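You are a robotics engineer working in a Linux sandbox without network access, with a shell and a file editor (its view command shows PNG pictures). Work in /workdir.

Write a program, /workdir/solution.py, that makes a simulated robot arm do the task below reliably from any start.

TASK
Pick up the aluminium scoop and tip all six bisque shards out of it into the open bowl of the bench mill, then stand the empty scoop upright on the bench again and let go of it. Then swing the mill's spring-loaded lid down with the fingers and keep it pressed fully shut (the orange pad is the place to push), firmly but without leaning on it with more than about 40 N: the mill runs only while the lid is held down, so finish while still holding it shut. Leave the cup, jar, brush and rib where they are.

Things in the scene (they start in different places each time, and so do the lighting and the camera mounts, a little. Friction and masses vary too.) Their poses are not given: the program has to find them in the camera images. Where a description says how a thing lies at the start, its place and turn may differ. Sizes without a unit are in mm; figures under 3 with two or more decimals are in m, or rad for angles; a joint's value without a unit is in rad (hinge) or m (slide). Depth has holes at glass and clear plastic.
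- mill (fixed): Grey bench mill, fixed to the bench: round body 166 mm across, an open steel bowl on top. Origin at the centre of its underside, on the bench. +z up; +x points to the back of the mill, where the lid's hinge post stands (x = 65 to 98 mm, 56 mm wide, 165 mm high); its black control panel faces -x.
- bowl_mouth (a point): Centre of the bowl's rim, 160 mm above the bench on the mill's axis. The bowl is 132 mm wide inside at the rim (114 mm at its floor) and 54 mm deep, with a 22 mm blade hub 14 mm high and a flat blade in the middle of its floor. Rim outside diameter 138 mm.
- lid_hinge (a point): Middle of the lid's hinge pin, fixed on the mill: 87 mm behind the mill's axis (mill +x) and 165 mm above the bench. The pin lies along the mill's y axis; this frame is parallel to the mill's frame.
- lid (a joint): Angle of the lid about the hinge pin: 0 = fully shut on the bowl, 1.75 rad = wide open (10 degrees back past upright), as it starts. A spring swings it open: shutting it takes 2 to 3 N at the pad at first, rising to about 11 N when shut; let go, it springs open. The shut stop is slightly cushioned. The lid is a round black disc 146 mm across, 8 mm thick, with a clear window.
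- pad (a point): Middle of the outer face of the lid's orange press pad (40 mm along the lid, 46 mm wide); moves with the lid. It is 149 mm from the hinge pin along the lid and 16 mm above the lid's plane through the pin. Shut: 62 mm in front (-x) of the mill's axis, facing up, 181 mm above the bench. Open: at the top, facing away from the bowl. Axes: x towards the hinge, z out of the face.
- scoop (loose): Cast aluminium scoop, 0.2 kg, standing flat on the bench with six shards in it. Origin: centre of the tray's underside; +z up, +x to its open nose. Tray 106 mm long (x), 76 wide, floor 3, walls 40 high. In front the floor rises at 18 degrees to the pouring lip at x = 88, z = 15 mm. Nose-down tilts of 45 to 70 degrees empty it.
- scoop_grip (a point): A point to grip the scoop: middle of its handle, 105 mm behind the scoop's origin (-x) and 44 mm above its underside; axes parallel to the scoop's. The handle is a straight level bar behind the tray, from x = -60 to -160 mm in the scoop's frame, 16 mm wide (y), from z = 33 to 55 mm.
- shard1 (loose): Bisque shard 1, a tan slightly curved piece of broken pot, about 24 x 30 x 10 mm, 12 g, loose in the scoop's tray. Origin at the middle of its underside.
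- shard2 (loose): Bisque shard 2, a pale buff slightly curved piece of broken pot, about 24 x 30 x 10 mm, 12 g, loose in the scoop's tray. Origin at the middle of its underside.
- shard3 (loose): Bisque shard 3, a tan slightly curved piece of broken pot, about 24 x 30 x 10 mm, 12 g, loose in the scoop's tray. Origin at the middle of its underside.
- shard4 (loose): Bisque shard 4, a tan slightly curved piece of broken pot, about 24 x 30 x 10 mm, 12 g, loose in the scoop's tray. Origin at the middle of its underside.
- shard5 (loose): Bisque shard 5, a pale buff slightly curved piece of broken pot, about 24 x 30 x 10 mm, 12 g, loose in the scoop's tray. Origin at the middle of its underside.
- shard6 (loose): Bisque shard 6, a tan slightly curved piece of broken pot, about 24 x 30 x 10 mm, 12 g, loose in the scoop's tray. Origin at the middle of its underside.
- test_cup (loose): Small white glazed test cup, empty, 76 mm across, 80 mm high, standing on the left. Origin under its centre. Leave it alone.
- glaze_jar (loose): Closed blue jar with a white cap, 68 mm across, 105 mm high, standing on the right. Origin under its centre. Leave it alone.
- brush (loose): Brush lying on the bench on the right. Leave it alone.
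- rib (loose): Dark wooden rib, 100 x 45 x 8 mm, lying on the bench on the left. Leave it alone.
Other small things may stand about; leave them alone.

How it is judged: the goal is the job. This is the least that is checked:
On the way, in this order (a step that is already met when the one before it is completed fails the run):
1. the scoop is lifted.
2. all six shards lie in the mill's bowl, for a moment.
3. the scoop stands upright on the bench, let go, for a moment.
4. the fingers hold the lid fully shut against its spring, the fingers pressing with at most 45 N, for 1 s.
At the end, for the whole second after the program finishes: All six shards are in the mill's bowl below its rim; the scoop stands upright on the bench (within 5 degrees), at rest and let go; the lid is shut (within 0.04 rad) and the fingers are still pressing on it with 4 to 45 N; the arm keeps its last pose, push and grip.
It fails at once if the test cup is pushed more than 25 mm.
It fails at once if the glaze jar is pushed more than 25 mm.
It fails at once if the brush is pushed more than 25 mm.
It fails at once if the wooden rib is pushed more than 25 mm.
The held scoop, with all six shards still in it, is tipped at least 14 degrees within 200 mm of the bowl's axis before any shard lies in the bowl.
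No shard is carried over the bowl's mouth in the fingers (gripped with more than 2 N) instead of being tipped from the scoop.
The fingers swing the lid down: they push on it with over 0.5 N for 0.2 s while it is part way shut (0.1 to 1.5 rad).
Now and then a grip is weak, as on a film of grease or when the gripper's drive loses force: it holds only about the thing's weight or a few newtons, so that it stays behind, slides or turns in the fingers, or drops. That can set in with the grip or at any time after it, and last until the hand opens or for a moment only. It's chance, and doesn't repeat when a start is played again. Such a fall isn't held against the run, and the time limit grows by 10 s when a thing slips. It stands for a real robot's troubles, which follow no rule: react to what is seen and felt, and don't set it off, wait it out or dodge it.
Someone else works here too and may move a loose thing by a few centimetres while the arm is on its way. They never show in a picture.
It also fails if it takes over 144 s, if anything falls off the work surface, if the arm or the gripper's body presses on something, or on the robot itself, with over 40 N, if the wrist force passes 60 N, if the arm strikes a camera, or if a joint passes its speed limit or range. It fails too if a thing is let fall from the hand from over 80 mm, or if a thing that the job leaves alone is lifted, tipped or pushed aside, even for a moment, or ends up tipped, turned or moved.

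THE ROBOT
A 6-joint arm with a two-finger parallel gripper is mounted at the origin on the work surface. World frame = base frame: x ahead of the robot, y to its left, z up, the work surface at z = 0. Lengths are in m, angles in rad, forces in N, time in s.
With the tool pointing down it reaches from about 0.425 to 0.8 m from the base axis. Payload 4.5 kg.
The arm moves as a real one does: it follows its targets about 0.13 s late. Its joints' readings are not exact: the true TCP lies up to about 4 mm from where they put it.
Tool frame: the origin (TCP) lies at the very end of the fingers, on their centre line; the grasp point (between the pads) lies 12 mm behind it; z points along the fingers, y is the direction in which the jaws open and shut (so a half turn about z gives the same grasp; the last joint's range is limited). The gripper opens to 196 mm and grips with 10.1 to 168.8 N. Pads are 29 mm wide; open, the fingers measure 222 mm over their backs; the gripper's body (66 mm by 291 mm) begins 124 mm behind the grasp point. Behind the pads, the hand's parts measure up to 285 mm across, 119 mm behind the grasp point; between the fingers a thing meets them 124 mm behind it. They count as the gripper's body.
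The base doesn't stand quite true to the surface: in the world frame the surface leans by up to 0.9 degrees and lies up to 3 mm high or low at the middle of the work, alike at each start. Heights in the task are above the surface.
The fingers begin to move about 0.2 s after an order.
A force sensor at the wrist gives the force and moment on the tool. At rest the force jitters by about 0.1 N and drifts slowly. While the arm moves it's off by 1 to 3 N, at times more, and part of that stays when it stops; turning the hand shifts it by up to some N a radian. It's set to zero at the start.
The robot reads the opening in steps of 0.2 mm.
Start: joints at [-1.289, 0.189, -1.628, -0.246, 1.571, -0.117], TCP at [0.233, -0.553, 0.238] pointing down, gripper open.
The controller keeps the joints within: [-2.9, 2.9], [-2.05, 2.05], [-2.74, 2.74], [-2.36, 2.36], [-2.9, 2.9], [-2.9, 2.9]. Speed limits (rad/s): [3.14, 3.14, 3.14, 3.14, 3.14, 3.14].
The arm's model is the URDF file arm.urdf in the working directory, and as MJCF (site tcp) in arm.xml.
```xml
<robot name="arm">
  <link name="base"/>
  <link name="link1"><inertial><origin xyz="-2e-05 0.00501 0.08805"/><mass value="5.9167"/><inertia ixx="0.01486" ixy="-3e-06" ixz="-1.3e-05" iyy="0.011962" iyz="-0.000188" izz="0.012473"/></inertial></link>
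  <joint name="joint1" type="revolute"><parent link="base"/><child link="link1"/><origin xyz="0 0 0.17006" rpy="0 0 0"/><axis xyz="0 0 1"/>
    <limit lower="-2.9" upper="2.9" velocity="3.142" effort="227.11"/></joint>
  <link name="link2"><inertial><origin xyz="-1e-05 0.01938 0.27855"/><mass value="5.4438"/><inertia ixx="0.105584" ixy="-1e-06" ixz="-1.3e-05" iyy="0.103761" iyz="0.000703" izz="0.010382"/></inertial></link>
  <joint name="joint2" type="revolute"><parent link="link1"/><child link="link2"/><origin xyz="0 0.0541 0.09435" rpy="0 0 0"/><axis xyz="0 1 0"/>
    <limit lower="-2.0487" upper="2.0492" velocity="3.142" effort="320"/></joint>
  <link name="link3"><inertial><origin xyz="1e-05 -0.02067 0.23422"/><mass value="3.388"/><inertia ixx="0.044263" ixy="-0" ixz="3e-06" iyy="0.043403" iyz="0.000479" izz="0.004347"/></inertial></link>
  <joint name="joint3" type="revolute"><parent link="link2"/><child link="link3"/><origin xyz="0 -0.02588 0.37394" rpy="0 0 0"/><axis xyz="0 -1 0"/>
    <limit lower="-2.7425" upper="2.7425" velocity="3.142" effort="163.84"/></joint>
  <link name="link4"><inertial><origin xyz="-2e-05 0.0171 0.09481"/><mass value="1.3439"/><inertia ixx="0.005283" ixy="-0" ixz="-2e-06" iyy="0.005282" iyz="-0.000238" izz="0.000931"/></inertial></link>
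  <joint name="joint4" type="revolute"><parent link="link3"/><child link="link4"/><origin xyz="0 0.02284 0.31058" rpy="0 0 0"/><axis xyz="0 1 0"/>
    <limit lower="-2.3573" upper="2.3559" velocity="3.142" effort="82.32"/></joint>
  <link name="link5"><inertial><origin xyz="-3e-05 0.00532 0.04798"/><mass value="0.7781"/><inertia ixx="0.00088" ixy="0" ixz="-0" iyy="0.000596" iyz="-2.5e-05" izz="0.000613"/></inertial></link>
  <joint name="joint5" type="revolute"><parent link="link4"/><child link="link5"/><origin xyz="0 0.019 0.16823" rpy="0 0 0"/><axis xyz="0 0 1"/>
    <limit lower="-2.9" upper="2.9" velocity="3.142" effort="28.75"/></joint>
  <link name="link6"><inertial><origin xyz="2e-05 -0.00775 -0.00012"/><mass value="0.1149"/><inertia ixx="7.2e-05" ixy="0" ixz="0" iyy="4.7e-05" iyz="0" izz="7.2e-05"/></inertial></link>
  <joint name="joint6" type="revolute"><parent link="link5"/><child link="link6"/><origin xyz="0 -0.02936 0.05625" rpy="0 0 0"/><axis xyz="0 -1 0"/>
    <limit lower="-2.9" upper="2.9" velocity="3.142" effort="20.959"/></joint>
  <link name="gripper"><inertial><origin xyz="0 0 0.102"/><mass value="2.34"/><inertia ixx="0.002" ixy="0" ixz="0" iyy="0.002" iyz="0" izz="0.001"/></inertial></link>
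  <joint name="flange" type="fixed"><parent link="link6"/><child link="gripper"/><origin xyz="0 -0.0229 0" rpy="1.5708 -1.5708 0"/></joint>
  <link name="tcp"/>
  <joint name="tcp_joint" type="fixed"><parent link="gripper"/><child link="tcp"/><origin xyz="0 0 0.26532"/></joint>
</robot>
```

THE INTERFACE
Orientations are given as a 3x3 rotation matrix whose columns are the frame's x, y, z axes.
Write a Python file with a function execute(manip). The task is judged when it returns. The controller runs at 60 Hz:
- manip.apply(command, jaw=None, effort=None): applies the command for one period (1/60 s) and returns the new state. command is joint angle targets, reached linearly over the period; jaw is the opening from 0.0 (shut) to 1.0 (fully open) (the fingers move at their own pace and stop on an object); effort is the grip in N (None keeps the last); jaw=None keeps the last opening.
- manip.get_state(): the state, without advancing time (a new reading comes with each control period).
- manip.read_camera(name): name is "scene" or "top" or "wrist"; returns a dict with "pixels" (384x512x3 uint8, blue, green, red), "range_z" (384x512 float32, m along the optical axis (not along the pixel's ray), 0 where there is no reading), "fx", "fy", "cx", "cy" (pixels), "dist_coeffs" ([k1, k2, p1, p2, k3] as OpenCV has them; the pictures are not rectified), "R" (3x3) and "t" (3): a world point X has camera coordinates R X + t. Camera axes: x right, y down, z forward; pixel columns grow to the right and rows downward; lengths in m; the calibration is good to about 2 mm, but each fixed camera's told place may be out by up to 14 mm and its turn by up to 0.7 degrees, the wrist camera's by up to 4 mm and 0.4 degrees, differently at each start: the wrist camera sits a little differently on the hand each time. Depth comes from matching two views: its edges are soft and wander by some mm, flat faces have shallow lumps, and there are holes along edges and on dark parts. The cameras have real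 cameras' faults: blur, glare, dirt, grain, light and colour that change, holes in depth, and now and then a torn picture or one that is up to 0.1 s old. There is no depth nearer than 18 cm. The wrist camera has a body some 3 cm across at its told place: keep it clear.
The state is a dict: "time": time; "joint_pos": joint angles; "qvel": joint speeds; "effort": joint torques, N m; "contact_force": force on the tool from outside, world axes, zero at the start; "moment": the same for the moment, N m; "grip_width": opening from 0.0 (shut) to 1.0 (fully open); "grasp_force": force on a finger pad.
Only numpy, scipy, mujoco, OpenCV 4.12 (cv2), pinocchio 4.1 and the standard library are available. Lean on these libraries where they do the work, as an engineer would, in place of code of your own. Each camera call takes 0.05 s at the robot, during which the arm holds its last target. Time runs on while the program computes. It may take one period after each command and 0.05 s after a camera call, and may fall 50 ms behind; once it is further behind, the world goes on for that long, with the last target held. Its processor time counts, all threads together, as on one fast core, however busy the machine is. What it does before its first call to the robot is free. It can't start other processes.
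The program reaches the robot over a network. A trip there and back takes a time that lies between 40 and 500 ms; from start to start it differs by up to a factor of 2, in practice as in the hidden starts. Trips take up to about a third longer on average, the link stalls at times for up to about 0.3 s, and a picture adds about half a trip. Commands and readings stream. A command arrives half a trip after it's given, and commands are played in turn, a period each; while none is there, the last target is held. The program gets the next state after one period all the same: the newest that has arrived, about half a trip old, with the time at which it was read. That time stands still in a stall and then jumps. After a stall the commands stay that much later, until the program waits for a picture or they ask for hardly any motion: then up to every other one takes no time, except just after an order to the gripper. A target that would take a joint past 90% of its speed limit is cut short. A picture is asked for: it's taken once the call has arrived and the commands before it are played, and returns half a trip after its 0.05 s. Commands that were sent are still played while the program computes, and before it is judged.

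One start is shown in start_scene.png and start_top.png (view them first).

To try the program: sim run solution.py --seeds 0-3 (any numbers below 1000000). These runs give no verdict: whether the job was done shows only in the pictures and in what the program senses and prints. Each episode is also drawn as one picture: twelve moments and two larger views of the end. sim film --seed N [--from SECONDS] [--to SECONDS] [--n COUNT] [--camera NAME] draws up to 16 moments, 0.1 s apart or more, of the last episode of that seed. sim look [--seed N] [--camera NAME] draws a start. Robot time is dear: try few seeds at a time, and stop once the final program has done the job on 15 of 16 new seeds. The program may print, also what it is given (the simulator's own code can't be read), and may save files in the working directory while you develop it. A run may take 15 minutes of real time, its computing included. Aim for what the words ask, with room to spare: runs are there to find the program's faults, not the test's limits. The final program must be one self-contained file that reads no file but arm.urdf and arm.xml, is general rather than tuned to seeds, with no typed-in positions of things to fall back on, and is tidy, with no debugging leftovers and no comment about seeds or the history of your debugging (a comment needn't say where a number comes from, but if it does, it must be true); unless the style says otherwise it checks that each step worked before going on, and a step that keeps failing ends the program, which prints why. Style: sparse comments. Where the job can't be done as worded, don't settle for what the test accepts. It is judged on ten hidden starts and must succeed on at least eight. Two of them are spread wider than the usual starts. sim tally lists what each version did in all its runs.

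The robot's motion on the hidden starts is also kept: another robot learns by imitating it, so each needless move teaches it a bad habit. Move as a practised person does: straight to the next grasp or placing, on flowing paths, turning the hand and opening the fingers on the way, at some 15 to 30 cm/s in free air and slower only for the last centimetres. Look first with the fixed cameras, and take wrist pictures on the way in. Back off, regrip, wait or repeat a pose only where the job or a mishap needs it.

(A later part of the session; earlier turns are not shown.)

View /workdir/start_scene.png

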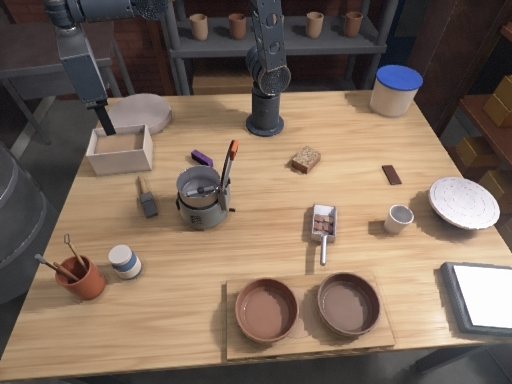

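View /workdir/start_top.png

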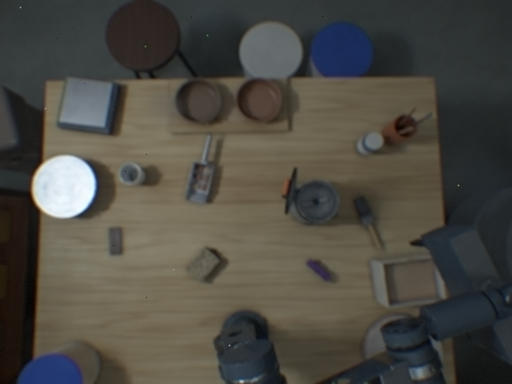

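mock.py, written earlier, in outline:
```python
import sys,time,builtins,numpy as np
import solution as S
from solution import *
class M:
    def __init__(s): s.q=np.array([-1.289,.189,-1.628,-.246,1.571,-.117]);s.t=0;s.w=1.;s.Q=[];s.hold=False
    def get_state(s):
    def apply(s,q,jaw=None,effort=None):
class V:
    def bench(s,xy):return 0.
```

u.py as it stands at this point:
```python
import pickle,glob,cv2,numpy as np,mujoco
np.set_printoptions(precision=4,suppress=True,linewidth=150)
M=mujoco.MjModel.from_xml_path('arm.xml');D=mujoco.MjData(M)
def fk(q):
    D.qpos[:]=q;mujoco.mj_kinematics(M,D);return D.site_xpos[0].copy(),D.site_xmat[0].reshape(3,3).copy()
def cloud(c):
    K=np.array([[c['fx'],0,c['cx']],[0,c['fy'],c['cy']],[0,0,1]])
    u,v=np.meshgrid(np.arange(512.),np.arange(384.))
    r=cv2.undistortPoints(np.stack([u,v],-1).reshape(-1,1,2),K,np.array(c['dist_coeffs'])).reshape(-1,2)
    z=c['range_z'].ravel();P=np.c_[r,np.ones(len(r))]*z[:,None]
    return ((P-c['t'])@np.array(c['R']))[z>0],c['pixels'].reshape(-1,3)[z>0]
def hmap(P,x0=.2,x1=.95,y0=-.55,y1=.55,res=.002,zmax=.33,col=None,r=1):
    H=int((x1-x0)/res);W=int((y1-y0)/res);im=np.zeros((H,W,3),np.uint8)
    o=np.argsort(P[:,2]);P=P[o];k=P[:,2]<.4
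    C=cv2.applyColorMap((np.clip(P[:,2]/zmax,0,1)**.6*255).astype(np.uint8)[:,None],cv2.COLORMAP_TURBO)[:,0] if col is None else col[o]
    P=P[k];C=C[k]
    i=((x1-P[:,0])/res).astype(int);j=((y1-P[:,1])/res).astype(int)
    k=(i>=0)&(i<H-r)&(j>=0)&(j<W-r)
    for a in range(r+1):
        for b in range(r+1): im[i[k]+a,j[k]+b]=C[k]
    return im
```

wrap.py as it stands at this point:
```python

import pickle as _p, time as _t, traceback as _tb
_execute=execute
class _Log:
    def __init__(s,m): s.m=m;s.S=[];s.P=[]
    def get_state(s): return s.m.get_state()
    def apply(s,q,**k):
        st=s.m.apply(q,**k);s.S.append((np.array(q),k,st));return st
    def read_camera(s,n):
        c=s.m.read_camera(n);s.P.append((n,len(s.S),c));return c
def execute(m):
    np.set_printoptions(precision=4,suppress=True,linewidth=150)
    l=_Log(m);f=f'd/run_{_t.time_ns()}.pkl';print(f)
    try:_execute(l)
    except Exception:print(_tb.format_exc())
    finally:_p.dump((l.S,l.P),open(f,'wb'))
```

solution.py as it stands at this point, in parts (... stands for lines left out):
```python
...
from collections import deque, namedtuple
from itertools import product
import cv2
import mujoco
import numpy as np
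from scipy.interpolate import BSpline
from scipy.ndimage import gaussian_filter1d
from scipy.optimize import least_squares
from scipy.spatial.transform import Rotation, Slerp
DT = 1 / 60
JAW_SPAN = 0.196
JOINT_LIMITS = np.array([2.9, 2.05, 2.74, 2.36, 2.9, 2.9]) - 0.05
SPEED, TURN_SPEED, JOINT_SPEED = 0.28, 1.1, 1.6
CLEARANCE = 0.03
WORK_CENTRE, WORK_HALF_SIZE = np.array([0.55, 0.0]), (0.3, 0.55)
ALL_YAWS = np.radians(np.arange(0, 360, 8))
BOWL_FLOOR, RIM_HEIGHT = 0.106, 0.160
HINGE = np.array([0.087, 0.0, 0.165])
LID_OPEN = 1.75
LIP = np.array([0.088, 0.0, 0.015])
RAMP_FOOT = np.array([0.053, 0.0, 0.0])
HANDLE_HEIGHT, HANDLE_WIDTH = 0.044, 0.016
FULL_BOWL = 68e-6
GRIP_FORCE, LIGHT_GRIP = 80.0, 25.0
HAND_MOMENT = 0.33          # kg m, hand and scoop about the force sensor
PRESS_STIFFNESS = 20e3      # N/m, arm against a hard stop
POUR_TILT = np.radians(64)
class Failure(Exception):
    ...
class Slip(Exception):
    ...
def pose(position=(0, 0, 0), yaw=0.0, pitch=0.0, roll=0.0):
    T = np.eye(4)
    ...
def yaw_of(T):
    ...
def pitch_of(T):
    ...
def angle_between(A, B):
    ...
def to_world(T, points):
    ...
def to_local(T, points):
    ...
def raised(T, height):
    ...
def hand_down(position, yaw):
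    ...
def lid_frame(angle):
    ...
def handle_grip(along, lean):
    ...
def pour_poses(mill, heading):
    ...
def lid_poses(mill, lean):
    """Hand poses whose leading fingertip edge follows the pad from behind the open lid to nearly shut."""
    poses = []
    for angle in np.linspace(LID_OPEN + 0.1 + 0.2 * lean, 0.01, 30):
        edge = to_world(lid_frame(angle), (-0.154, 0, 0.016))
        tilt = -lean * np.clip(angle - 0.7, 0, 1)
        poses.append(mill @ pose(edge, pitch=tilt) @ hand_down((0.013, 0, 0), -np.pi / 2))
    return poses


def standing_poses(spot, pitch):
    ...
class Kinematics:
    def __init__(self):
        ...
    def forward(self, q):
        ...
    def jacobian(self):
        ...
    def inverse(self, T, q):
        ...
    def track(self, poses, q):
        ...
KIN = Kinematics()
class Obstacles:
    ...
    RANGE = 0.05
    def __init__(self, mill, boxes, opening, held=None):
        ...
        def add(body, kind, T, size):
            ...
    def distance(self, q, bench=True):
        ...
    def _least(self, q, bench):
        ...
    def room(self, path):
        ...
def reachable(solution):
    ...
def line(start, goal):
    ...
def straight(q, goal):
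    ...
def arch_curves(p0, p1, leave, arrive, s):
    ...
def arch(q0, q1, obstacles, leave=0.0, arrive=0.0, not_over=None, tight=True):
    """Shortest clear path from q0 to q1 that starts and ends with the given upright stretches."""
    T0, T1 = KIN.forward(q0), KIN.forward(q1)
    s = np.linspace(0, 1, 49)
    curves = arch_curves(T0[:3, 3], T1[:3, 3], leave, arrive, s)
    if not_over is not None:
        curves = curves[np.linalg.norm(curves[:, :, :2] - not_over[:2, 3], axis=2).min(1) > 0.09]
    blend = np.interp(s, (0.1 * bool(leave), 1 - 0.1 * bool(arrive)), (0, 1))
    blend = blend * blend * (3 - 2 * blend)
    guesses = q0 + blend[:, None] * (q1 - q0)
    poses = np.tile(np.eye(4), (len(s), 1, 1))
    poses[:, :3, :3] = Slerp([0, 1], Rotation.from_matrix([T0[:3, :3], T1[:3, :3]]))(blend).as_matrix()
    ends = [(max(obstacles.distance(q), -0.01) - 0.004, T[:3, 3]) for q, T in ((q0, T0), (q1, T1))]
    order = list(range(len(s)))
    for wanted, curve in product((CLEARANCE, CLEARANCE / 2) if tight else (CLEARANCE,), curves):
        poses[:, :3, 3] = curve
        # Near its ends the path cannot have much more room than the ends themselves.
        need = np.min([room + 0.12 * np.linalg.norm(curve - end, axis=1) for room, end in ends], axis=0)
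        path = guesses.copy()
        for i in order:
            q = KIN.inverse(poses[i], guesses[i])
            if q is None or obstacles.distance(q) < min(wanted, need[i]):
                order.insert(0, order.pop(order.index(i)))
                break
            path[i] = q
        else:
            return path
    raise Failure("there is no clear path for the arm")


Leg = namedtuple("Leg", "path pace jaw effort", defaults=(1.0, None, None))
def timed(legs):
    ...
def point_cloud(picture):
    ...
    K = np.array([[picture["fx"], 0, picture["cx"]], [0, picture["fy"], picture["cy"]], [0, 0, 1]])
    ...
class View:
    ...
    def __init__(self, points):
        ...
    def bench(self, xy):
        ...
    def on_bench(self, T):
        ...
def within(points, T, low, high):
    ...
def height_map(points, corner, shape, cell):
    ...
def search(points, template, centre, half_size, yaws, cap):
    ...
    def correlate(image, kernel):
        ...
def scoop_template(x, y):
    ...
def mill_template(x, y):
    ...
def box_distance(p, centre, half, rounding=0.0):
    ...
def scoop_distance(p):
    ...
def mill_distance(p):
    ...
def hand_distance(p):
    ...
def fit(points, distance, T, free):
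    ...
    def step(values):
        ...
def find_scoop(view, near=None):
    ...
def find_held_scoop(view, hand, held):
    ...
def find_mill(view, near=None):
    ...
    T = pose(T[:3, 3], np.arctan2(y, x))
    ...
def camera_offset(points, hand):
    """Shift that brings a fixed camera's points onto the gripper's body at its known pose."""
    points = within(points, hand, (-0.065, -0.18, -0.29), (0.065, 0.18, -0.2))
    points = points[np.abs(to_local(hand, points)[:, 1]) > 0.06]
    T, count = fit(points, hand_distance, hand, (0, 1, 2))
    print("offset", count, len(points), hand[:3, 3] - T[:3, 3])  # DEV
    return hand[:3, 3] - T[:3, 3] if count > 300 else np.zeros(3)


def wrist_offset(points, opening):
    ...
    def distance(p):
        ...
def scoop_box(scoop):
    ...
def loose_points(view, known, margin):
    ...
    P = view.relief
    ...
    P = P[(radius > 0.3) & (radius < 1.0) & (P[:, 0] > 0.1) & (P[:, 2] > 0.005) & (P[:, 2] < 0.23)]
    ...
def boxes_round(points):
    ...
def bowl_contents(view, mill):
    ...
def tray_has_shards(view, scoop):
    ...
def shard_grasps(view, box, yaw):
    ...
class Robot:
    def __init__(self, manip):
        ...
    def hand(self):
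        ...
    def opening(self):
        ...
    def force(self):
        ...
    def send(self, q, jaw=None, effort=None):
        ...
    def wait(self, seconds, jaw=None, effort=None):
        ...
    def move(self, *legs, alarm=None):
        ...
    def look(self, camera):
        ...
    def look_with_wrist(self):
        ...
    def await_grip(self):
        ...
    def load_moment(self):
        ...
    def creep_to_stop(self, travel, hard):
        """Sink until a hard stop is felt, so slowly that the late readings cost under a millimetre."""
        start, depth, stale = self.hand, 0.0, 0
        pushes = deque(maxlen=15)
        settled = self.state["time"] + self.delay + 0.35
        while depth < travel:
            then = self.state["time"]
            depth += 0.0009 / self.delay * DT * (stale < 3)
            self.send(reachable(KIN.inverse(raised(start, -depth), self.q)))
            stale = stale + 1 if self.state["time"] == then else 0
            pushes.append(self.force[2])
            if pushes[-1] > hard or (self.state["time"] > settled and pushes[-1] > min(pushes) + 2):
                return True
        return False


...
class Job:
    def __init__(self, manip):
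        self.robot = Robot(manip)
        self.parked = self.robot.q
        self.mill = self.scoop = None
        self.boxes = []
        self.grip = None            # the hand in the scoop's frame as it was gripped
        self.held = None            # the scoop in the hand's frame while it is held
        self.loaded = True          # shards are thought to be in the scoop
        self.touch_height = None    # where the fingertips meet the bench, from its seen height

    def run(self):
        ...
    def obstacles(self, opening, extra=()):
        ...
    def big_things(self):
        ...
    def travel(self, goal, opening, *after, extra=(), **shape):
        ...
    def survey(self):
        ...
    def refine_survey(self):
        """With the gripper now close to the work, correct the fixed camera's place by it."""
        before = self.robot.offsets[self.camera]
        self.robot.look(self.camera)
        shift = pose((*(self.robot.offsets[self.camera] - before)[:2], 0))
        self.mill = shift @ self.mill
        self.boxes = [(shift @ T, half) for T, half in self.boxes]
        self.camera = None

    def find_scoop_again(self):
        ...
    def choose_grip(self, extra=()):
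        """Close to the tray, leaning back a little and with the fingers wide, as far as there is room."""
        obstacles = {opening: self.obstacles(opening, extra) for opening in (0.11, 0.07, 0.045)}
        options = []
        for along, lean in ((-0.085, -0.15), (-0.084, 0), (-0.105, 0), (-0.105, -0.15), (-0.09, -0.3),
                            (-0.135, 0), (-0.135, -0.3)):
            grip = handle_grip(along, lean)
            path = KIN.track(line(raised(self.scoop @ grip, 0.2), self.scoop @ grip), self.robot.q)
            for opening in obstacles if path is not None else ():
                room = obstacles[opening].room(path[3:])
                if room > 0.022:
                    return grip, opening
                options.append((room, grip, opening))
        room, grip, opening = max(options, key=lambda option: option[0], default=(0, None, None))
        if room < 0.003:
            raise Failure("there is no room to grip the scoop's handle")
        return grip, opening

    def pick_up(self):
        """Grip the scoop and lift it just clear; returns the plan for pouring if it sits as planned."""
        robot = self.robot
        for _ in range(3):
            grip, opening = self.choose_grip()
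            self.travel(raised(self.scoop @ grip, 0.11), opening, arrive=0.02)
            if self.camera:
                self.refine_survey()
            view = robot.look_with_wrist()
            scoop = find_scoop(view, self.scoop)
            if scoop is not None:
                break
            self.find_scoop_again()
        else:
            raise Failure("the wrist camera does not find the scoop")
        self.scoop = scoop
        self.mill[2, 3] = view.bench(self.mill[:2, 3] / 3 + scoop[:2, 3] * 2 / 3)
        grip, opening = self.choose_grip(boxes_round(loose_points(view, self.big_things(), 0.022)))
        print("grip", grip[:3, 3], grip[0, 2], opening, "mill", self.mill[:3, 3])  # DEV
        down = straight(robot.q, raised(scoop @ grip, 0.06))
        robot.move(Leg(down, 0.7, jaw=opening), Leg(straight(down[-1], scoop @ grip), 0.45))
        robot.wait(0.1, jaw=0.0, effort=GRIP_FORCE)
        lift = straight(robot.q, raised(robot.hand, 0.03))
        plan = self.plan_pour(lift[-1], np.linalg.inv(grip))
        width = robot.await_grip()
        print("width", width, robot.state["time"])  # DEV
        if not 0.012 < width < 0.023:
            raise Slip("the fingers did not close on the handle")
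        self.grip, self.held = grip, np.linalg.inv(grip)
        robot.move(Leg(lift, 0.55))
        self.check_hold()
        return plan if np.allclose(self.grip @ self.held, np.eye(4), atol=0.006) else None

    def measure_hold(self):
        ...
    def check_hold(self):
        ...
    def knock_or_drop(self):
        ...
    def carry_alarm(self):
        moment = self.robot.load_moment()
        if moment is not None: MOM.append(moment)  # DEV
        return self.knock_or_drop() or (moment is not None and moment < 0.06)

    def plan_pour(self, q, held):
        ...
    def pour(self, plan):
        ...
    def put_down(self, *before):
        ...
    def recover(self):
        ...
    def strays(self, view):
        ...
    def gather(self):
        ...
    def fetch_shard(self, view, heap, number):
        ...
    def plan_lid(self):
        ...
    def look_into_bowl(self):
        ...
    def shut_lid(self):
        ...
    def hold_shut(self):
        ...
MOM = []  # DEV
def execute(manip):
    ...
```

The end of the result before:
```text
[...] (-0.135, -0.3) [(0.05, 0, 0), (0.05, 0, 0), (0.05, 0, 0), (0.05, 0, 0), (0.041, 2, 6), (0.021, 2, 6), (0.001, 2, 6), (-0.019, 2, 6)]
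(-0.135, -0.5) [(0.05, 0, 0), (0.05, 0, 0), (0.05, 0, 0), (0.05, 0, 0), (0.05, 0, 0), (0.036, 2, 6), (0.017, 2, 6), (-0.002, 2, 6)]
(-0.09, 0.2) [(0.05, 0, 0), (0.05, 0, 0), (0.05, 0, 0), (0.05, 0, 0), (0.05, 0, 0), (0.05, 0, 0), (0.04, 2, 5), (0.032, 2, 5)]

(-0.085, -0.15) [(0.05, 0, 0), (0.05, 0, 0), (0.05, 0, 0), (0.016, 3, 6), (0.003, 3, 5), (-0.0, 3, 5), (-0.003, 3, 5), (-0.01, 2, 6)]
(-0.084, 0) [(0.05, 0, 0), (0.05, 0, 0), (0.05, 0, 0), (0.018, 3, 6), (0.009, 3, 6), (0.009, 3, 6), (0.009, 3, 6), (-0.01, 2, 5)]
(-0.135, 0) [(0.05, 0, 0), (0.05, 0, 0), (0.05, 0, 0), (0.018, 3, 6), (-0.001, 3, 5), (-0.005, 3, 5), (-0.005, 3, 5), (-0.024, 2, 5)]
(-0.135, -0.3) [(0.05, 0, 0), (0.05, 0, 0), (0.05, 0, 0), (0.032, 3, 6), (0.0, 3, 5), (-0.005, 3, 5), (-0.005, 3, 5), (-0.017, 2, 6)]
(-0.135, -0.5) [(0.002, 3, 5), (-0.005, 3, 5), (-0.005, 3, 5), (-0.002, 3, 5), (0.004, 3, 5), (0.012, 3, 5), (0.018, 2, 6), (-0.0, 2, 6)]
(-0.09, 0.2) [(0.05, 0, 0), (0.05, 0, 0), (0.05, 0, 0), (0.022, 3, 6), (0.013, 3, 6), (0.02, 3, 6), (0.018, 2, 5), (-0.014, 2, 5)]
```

```bash
cd /workdir; python3 - <<'E'
s=open('solution.py').read()
s=s.replace("(CLEARANCE, CLEARANCE / 2) if tight","(CLEARANCE, 0.016, 0.007) if tight").replace("(-0.135, 0), (-0.135, -0.3)):","(-0.135, 0), (-0.135, -0.3), (-0.1, 0.12)):")
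open('solution.py','w').write(s)
E
python3 -c "
from mock import *
trial(54,0,1);trial(30,1,1);trial(113,1,1)"; cat solution.py wrap.py > dev.py; sim run dev.py --seeds 1,4 | tee out.txt
```

```text
54 ok T 24.9 cpu 1.1 mill [ 0.523 -0.116] 67 scoop [0.482 0.203] 159 [-0.104 -0.12   0.11 ] [(82, np.float64(3.464))]
30 ok T 26.1 cpu 0.8 mill [ 0.504 -0.086] 70 scoop [0.602 0.298] 135 [-0.104 -0.12   0.11 ] [(115, np.float64(3.846))]
113 there is no room to grip the scoop's handle T 0.0 cpu 0.0 mill [ 0.448 -0.073] 80 scoop [0.537 0.237] 132  []
seed 1: ran (33.46 s, 0.98 s of it while the program computed)
  peaks (forces smoothed over 0.04 s; joint_speed as a share of its limit): {'wrist_N': 30.42, 'joint_speed': 0.38}
  printed:
    d/run_1799223700869087800.pkl
    offset 2574 2609 [ 0.0111 -0.0128  0.0101]
    mill 0.12462126216959002 381 431 [ 0.5442 -0.1366] 82.80801496379839
    scoop 0.29002716314906696 241 280 84 [0.6056 0.2073] 130.23625748531384
    offset 1244 1332 [-0.0032  0.0009 -0.0172]
    wrist offset 1282 1286 [ 0.0021  0.003  -0.    ]
    scoop 0.3607982733700934 2433 2586 1514 [0.6004 0.2024] 130.99801669889249
    grip [-0.084  0.     0.014] 1.4997597826618576e-32 0.11 mill [ 0.541  -0.1357  0.001 ]
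    heading 82.80801496379839 3.5097066310646627
    width 0.014989760814249364 8.5
    held 0 2290 2361 3611 [-0.0824 -0.0002  0.0144] -0.007262507126122572
    hold 0.0072625075994298535 0.0021259264459384834 0.040999999999999995 79.96421921532601 9.85
    held 0 2204 2278 2325 [-0.0821 -0.0003  0.0119] 0.14493520239327815
    hold 0.0050647977668880646 0.0026818260376234057 0.040999999999999995 79.96519516571425 14.3
    scoop 0.4239486509602126 2368 2408 2320 [0.6023 0.2006] 131.15573422403088
    mill 0.1526998345324585 3990 4261 [ 0.542  -0.1386] 83.73438072429875
    volume 80.55508
    press [-13.965   14.0622  23.5349] 30.767848799393285 0.0005568766296133038 0.5 31.0917
    Done: the shards are in the bowl, the scoop stands and the lid is held shut.
    moment [0.097  0.1367 0.1773 0.2339]
seed 4: ran (28.25 s, 0.33 s of it while the program computed)
  peaks (forces smoothed over 0.04 s; joint_speed as a share of its limit): {'wrist_N': 24.52, 'joint_speed': 0.35}
  printed:
    d/run_1799223701164694205.pkl
    offset 2478 2551 [ 0.0154 -0.0031  0.011 ]
    mill 0.15305046361061647 505 600 [0.5307 0.2953] 43.53224338992382
    scoop 0.2537698517135881 131 172 68 [ 0.4918 -0.1408] 126.59317375691745
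    offset 1763 1850 [-0.003   0.0073 -0.002 ]
    wrist offset 1176 1187 [-0.0003  0.0001 -0.    ]
    scoop 0.29556176156525615 2688 2821 1653 [ 0.4805 -0.1363] 127.38258842866111
    grip [-0.0805  0.      0.0143] 0.14943813247359922 0.11 mill [ 0.5278  0.3026 -0.0017]
    heading 118.53224338992383 2.0283482080612827
    width 0.014769323155216285 6.4333
    held 0 2352 2420 2606 [-0.0753 -0.0005  0.0278] -0.0024641371737959008
    hold 0.0024641379352957713 0.0029429393377089687 0.040663132338081276 81.14615111426247 7.7667
    held 0 2259 2296 2356 [-0.075   0.0001  0.0263] 0.14318400656469124
    hold 0.0068163211540801984 0.002930052915199999 0.040663132338081276 81.13170544580498 10.575
    scoop 0.4215206582155655 2378 2412 2305 [ 0.4825 -0.1376] 127.33688651762006
    mill 0.15554663858695783 4695 5050 [0.5204 0.2959] 43.75408091121802
    volume 72.60951
    press [-6.4261  0.6691 23.7644] 24.627002902457804 0.0035334320898636057 0.5 25.8917
    Done: the shards are in the bowl, the scoop stands and the lid is held shut.
    moment [0.1017 0.1062 0.1559 0.2302]
seed 1 drawn, picture: /workdir/pics/film_29_1.png
seed 4 drawn, picture: /workdir/pics/film_29_4.png
2 run
```

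View /workdir/pics/film_29_1.png

View /workdir/pics/film_29_4.png

```bash
cd /workdir; cat > pl.py <<'E'
from u import *
import sys
ims=[]
for f in sys.argv[1:]:
    S,P=pickle.load(open(f,'rb'));st=[s for _,_,s in S];t=np.array([s['time'] for s in st]);X=np.array([fk(s['joint_pos'])[0] for s in st])
    k=np.r_[True,np.diff(t)>0];t,X=t[k],X[k];st=[s for s,a in zip(st,k) if a]
    v=np.r_[[0]*3,np.linalg.norm(X[6:]-X[:-6],axis=1)/(t[6:]-t[:-6]),[0]*3];F=np.array([np.linalg.norm(s['contact_force']) for s in st]);w=np.array([s['grip_width'] for s in st]);g=np.array([s['grasp_force'] for s in st])
    im=np.full((330,1600,3),255,np.uint8);sx=1200/max(t[-1],34)
    for y in range(0,330,75):cv2.line(im,(0,320-y),(1200,320-y),(220,220,220))
    for x in range(0,150,5):cv2.putText(im,str(x),(int(x*sx),12),0,.4,(0,0,0))
    for y,c in ((v/.4,(255,0,0)),(X[:,2]/.4,(0,150,0)),(F/40,(0,0,255)),(w,(150,150,150)),(g/300,(200,0,200))):cv2.polylines(im,[np.c_[t*sx,320-y*300].astype(np.int32)],False,c)
    cv2.polylines(im,[np.c_[1400-X[:,1]*330,330-(X[:,0]-.1)*400].astype(np.int32)],False,(0,0,0));ims.append(im)
cv2.imwrite('m.png',np.vstack(ims))
E
python3 pl.py $(grep -o 'd/run.*pkl' out.txt)
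```

View /workdir/m.png

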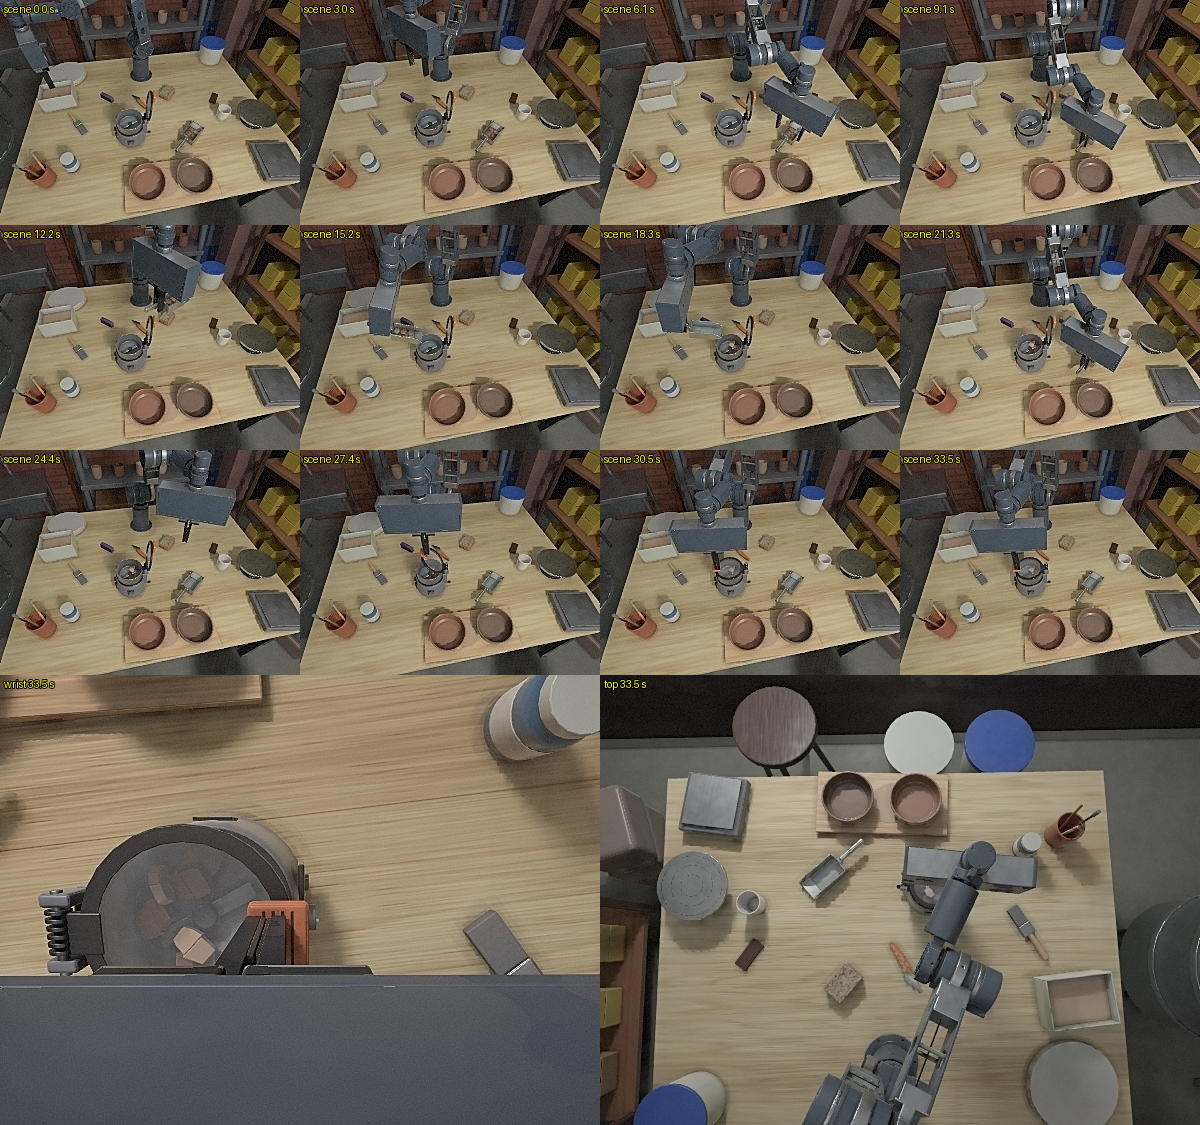

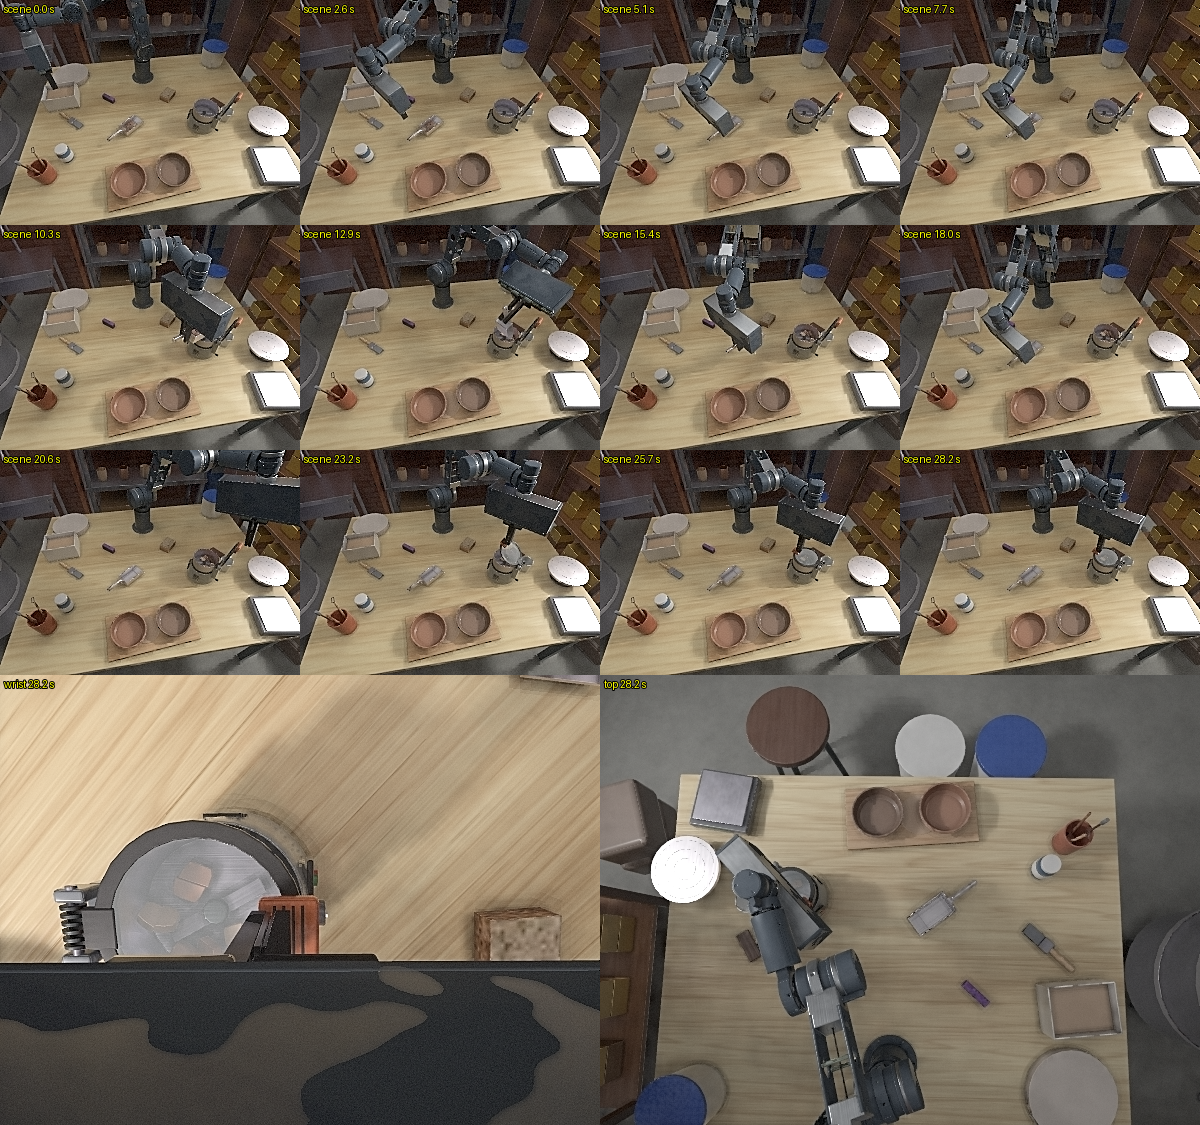

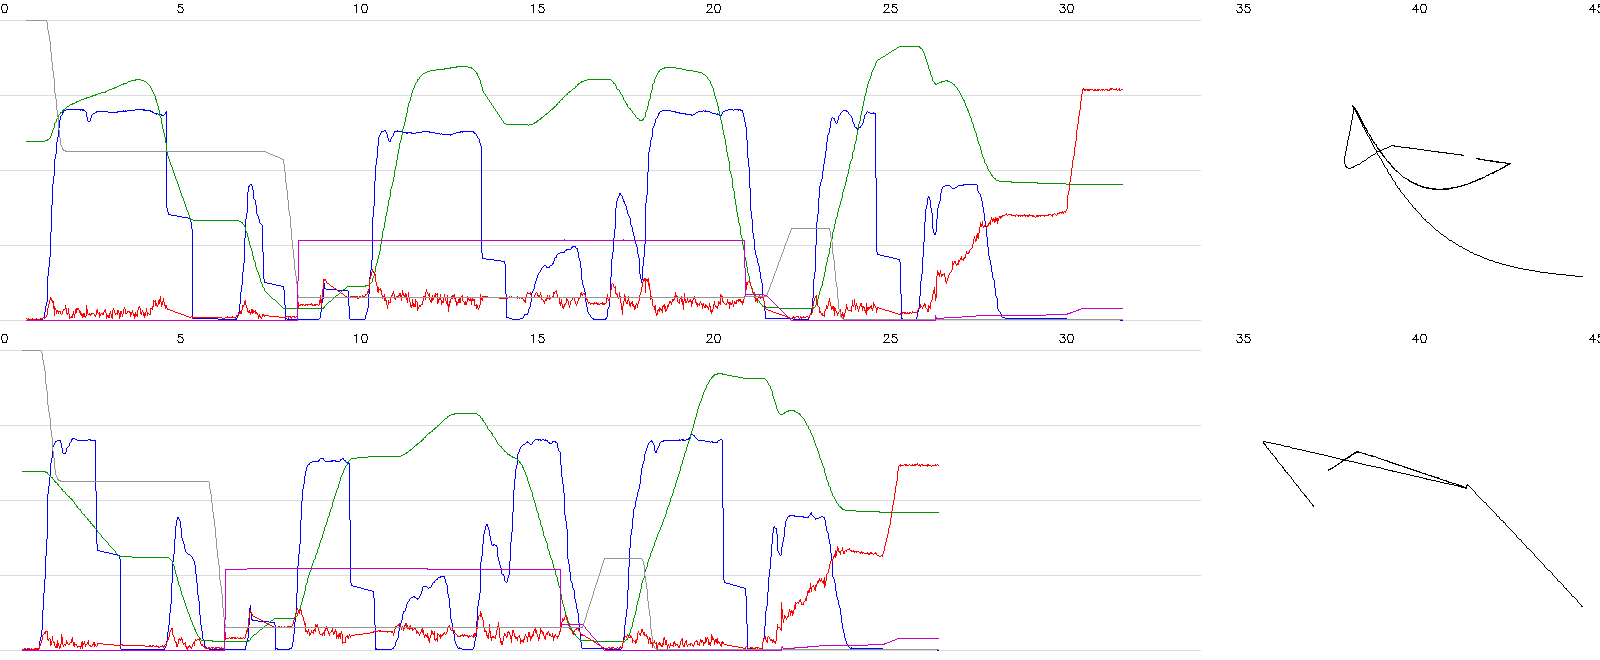

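```bash
cd /workdir; python3 - <<'E'
s=open('solution.py').read()
def rep(a,b):
    global s
    assert s.count(a)==1,(s.count(a),a)
    s=s.replace(a,b)
rep("(-0.154, 0, 0.016)","(-0.157, 0, 0.016)")
rep("(-0.065, -0.18, -0.29), (0.065, 0.18, -0.2)","(-0.065, -0.18, -0.3), (0.065, 0.18, -0.2)")
rep('''        self.mill = shift @ self.mill
''','''        self.mill, self.scoop = shift @ self.mill, shift @ self.scoop
''')
rep('''        self.camera = None

''','''
''')
rep('''            if self.camera:
                self.refine_survey()
            view = robot.look_with_wrist()
            scoop = find_scoop(view, self.scoop)
            if scoop is not None:
                break
            self.find_scoop_again()
''','''            first_visit = "wrist" not in robot.offsets
            if first_visit:
                self.refine_survey()
            view = robot.look_with_wrist()
            scoop = find_scoop(view, self.scoop)
            if scoop is not None:
                # A scoop that nobody has moved shows what is left of the fixed camera's error.
                error = scoop[:2, 3] - self.scoop[:2, 3]
                if first_visit and np.linalg.norm(error) < 0.013:
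                    self.mill[:2, 3] += 0.8 * error
                break
            self.find_scoop_again()
''')
rep("        self.mill = self.scoop = None\n","        self.mill = self.scoop = self.camera = None\n")
open('solution.py','w').write(s)
E
cat > inj.py <<'E'

class _Inj(_Log):
    n=None;done=False;left=0
    def apply(s,q,jaw=None,effort=None):
        if effort==GRIP_FORCE and s.n is None:s.n=0
        z=KIN.forward(q)[2,3];pics=sum(1 for p in s.P if p[0]=='wrist')
        if s.left>0:
            s.left-=1
            if jaw is not None and jaw>.1:s.left=0
            elif s.left==0:jaw,effort=0.,GRIP_FORCE
            else:effort=None
        elif not s.done and s.n is not None and pics==PICS and COND(z):
            s.done=True;s.left=int(DUR*60);jaw=None if JAW is None else JAW/.196;effort=EFF;print('INJECT',s.S[-1][2]['time'],z)
        return _Log.apply(s,q,jaw=jaw,effort=effort)
_Log0=_Log
def execute(m):
    np.set_printoptions(precision=4,suppress=True,linewidth=150)
    l=_Inj(m);f=f'd/run_{_t.time_ns()}.pkl';print(f)
    try:_execute(l)
    except Exception:print(_tb.format_exc())
    finally:_p.dump((l.S,l.P),open(f,'wb'))
E
cat > inj.sh <<'E'
# name seed pics cond dur jaw eff
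(cat solution.py wrap.py inj.py; echo "PICS=$3;COND=lambda z:$4;DUR=$5;JAW=$6;EFF=$7") > dev_$1.py; sim run dev_$1.py --seeds $2 > out_$1.txt
E
bash inj.sh a 6 1 "z>.02" 99 0.0160 10.1; bash inj.sh b 8 2 "z>.17" 0.12 0.0162 10.1; cat out_a.txt out_b.txt
```

```text
seed 6: ran (42.43 s, 0.34 s of it while the program computed)
  peaks (forces smoothed over 0.04 s; joint_speed as a share of its limit): {'wrist_N': 33.78, 'joint_speed': 0.38}
  printed:
    d/run_1799223823594496502.pkl
    offset 2928 3013 [ 0.0029  0.0048 -0.0062]
    mill 0.1521879103018392 452 511 [0.4875 0.1005] 57.9963390943241
    scoop 0.24995779827117715 129 173 67 [ 0.5818 -0.1934] 151.5406071036922
    offset 1905 1948 [ 0.0026  0.0024 -0.0005]
    wrist offset 1244 1254 [ 0.0007 -0.0009 -0.    ]
    scoop 0.4029844754273334 2870 2995 1686 [ 0.5772 -0.1915] 152.11983828121754
    grip [-0.0805  0.      0.0143] 0.14943813247359922 0.11 mill [0.4843 0.1025 0.0035]
    heading 102.9963390943241 1.761586773207661
    width 0.015210198473282444 7.2917
    INJECT 7.4583 0.020515051111461735
    held 0 1872 2214 2514 [-0.0714  0.0006  0.035 ] -0.007134517504329919
    hold 0.007134518674728952 0.011380130863735084 0.03052968263356281 0.08824685588479042 8.8667
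    Recovering: the grip is weak
    held 0 1885 2290 2482 [-0.0709  0.0004  0.0362] 0.0027118057527612477
    scoop 0.38079158373485256 2351 2390 2219 [ 0.5751 -0.1905] 152.2520209600322
    scoop 0.4387141459910401 2785 2939 1545 [ 0.5759 -0.1905] 152.01755446803307
    grip [-0.0805  0.      0.0143] 0.14943813247359922 0.11 mill [0.4843 0.1025 0.0035]
    heading 102.9963390943241 1.7615839820936463
    width 0.015210198473282444 16.3917
    held 0 2231 2291 2468 [-0.0784 -0.0004  0.0278] -0.0034626837668536004
    hold 0.003462684929672006 0.0020387157973536826 0.040663132338081276 79.9952781200409 18.0167
    held 0 2175 2232 2286 [-0.0776 -0.0008  0.0259] 0.14506164208701625
    hold 0.0049381565772453374 0.00012179677040595078 0.040663132338081276 79.99600052833557 20.7083
    scoop 0.39385284438586377 2266 2309 2210 [ 0.5759 -0.1899] 151.86627169064522
    mill 0.16811439357539393 4040 4351 [0.4881 0.1014] 57.372369964670284
    volume 71.83561
    press [-20.7884  -0.9562  26.7747] 33.910948550800825 -0.002353188510172008 0.65 38.9083
    press [-18.1755  -0.8913  25.4535] 31.289392613633986 -0.002343330437410071 0.65 39.8917
    Done: the shards are in the bowl, the scoop stands and the lid is held shut.
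    moment [0.0748 0.0785 0.1542 0.1924]
seed 6 drawn, picture: /workdir/pics/film_30_6.png
1 run
seed 8: ran (45.85 s, 0.49 s of it while the program computed)
  peaks (forces smoothed over 0.04 s; joint_speed as a share of its limit): {'wrist_N': 33.45, 'joint_speed': 0.37}
  printed:
    d/run_1799223922767799392.pkl
    offset 2977 3049 [ 0.0046  0.0068 -0.0071]
    mill 0.1537955311556134 542 626 [0.5422 0.2825] 75.89544289076902
    scoop 0.19477387537381574 199 241 81 [ 0.5016 -0.2705] 151.2776571448663
    offset 1843 1956 [ 0.0015  0.0088 -0.0021]
    wrist offset 1277 1282 [ 0.0015  0.0013 -0.    ]
    scoop 0.38775892243771004 2771 2926 1656 [ 0.496  -0.2668] 152.6471924009281
    grip [-0.0805  0.      0.0143] 0.14943813247359922 0.11 mill [0.538  0.2872 0.0013]
    heading 120.89544289076902 2.2678477625714963
    width 0.014989760814249364 6.3833
    held 0 2379 2456 2614 [-0.0752 -0.0002  0.0273] -0.006919619067782773
    hold 0.006919620090932253 0.003086475170661159 0.0387397610991614 80.78975733651532 7.675
    heading 120.89544289076902 2.26404571712871
    INJECT 8.9333 0.17077635248642414
    held 0 1893 1916 2031 [-0.0717  0.0007  0.0575] 0.280324593152095
    hold 0.13032458435974234 0.021448248046466334 0.01896535654774404 79.99971985816956 10.7833
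    Recovering: the scoop has shifted in the fingers
    held 0 1842 1899 1957 [-0.0724  0.      0.0579] 0.2781344461356291
    scoop 0.39085867122399265 1810 1873 1717 [ 0.496  -0.2666] 152.50774479451147
    scoop 0.27708089056957197 2830 2970 1599 [ 0.4966 -0.2676] 152.47032690947657
    grip [-0.0805  0.      0.0143] 0.14943813247359922 0.11 mill [0.538  0.2872 0.0013]
    heading 120.89544289076902 2.2678475919213392
    width 0.014989760814249364 19.4833
    held 0 2194 2256 2443 [-0.0787 -0.0001  0.028 ] -0.004305331063085754
    hold 0.004305332088889708 0.002371754486046826 0.040663132338081276 80.0004710862413 20.775
    held 0 2110 2158 2197 [-0.078   0.0005  0.0271] 0.14615377789137862
    hold 0.0038462285597074012 0.0012308033831919484 0.040663132338081276 80.00079328659922 23.8167
    scoop 0.4157059416748454 2194 2241 2122 [ 0.4955 -0.2681] 152.77787335241592
    mill 0.17107672370829852 3873 4212 [0.5325 0.2861] 76.23005909198983
    volume 76.34733
    press [-17.6335  -8.1515  26.6262] 32.959708459586935 -0.00254067816186411 0.4666666666666667 41.9583
    press [-17.2206  -8.1246  26.8759] 32.937364141881616 -0.002534841831872872 0.4666666666666667 42.7417
    press [-12.5403  -5.9522  22.3175] 26.282291373780602 -0.0024999327028089185 0.4666666666666667 43.525
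    Done: the shards are in the bowl, the scoop stands and the lid is held shut.
    moment [0.0911 0.1149 0.2178 0.2846]
seed 8 drawn, picture: /workdir/pics/film_31_8.png
1 run
```

```bash
cd /workdir; python3 - <<'E'
s=open('solution.py').read()
def rep(a,b):
    global s
    assert s.count(a)==1,(s.count(a),a)
    s=s.replace(a,b)
rep("moment < 0.06)","moment < (0.08 if self.loaded else 0.03))")
rep('''        start, depth, stale = self.hand, 0.0, 0
''','''        start, depth, stale = self.hand, 0.0, 0
        # Pushing down bends the wrist outwards; slanting towards the base keeps the push upright.
        direction = np.array([*-0.5 * start[:2, 3] / np.linalg.norm(start[:2, 3]), -1])
''')
rep("KIN.inverse(raised(start, -depth), self.q)","KIN.inverse(pose(depth * direction) @ start, self.q)")
open('solution.py','w').write(s)
E
bash inj.sh c 2 2 "z>.17" 0.6 0.018 10.1; cat out_c.txt;  bash inj.sh e 7 3 "z<.2" 0.6 0.018 10.1; cat out_e.txt
```

```text
seed 2: ran (53.61 s, 0.58 s of it while the program computed)
  peaks (forces smoothed over 0.04 s; joint_speed as a share of its limit): {'wrist_N': 28.92, 'joint_speed': 0.36}
  printed:
    d/run_1799224074057329233.pkl
    offset 3035 3090 [-0.0068  0.0007 -0.0055]
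    mill 0.14591548488772943 525 615 [0.5109 0.2936] 44.92012141033191
    scoop 0.27298538968043484 137 173 76 [ 0.5182 -0.187 ] 133.8841733275064
    offset 1890 1968 [ 0.0003  0.0042 -0.0051]
    wrist offset 1291 1298 [ 0.0028 -0.0007 -0.    ]
    scoop 0.39660806393352344 2694 2830 1540 [ 0.5107 -0.1836] 132.52647646381504
    grip [-0.0805  0.      0.0143] 0.14943813247359922 0.11 mill [ 0.505   0.2972 -0.0006]
    heading 119.92012141033193 2.1004767647234623
    width 0.014989760814249364 6.0333
    held 0 2343 2400 2564 [-0.0756 -0.0003  0.0272] -0.003402055147477081
    hold 0.003402056033831147 0.002433796939549105 0.040663132338081276 82.15645234151452 7.275
    INJECT 8.4083 0.17140712685262605
    Recovering: the scoop has left the fingers
    offset 2893 2963 [-0.0021 -0.0093  0.0047]
    scoop 0.3054043854354981 188 226 74 [0.5701 0.0582] 115.9093942143897
    scoop 0.36706370022306223 2711 2801 1419 [0.563  0.0603] 116.52833656839452
    strays True [array([0.537, 0.191])]
    shard 0.0427649058524173 0.042713409658447415 0.0014269214172790965
    strays 28.5333 []
    scoop 0.3968060861360764 2796 2921 1566 [0.5633 0.0608] 116.4855429296519
    grip [-0.0805  0.      0.0143] 0.14943813247359922 0.11 mill [0.505  0.2972 0.0002]
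    heading 119.92012141033193 1.5004775315113592
    width 0.014989760814249364 32.3833
    held 0 2204 2257 2432 [-0.0787 -0.0002  0.0274] -0.0029859660063690538
    hold 0.0029859664902357206 0.0017863685747454196 0.040663132338081276 80.00717913731933 33.65
    held 0 2104 2146 2175 [-0.0778  0.0005  0.0264] 0.14542185306207214
    hold 0.004578147091699371 0.0006032587192600716 0.040663132338081276 80.00671012792736 35.8083
    scoop 0.3985485051368377 2234 2270 2167 [0.5649 0.0626] 115.88601189917425
    mill 0.16133862482839711 4110 4311 [0.5047 0.291 ] 44.74256088852411
    volume 74.26455
    press [-5.6504  2.2841 27.6381] 28.302064054638468 0.0003531540702193109 0.43333333333333335 51.2917
    Done: the shards are in the bowl, the scoop stands and the lid is held shut.
    moment [0.075  0.11   0.2311 0.2845]
seed 2 drawn, picture: /workdir/pics/film_32_2.png
1 run
seed 7: ran (50.85 s, 0.44 s of it while the program computed)
  peaks (forces smoothed over 0.04 s; joint_speed as a share of its limit): {'wrist_N': 25.22, 'joint_speed': 0.35}
  printed:
    d/run_1799224213420088386.pkl
    offset 2508 2563 [0.0034 0.0045 0.0015]
    mill 0.1286113445527628 414 494 [ 0.552  -0.2181] 51.720613105903304
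    scoop 0.22941547317616917 250 283 103 [0.5164 0.1851] 159.59172639650902
    offset 1835 1908 [ 0.0036  0.0042 -0.0051]
    wrist offset 1211 1224 [ 0.0008  0.0009 -0.    ]
    scoop 0.3069669903179113 2743 2869 1617 [0.5091 0.1847] 160.54586278432302
    grip [-0.0805  0.      0.0143] 0.14943813247359922 0.11 mill [ 0.5468 -0.2176  0.0036]
    heading 66.7206131059033 3.1391747527231875
    width 0.014989760814249364 7.5917
    held 0 2316 2381 2546 [-0.0755 -0.0008  0.0277] -0.005713712771147702
    hold 0.005713713560627971 0.002983763594305151 0.040663132338081276 81.99431902043699 8.95
    held 0 2043 2122 2184 [-0.0692 -0.0001  0.0434] 0.32873301540690475
    hold 0.17873301421925436 0.005231422215825586 0.036269924893883226 80.10388760049523 13.1583
    Recovering: the scoop has shifted in the fingers
    held 0 2096 2170 2199 [-0.0679 -0.0009  0.0428] 0.3237233047245938
    scoop 0.39862739532696534 2159 2199 2087 [0.5122 0.1852] 160.35025521040413
    scoop 0.34866705126805286 2776 2929 1560 [0.5132 0.1835] 160.78413579933343
    grip [-0.0805  0.      0.0143] 0.14943813247359922 0.11 mill [ 0.5468 -0.2176  0.0036]
    heading 66.7206131059033 3.189174752788994
    width 0.014989760814249364 23.1417
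    held 0 2177 2229 2404 [-0.0783 -0.0007  0.0285] -0.0006019860698860871
    hold 0.0006019868708109492 0.002497998737753886 0.040663132338081276 79.99704599613324 24.475
    held 0 2031 2099 2124 [-0.0794 -0.0004  0.0276] 0.15065900505892857
    hold 0.0006590038783579967 0.0023738975008256945 0.040663132338081276 79.99817155126948 28.575
    scoop 0.4130560880751676 2211 2243 2139 [0.5129 0.1853] 160.46534930603127
    mill 0.17133447373097843 3956 4375 [ 0.5489 -0.2186] 50.78546103381271
    volume 73.09494
    press [ 3.4759 -0.1032 22.3655] 22.634172091373365 -0.0028185877839119883 0.5 48.475
    Done: the shards are in the bowl, the scoop stands and the lid is held shut.
    moment [0.0988 0.1167 0.1811 0.2477]
seed 7 drawn, picture: /workdir/pics/film_33_7.png
1 run
```

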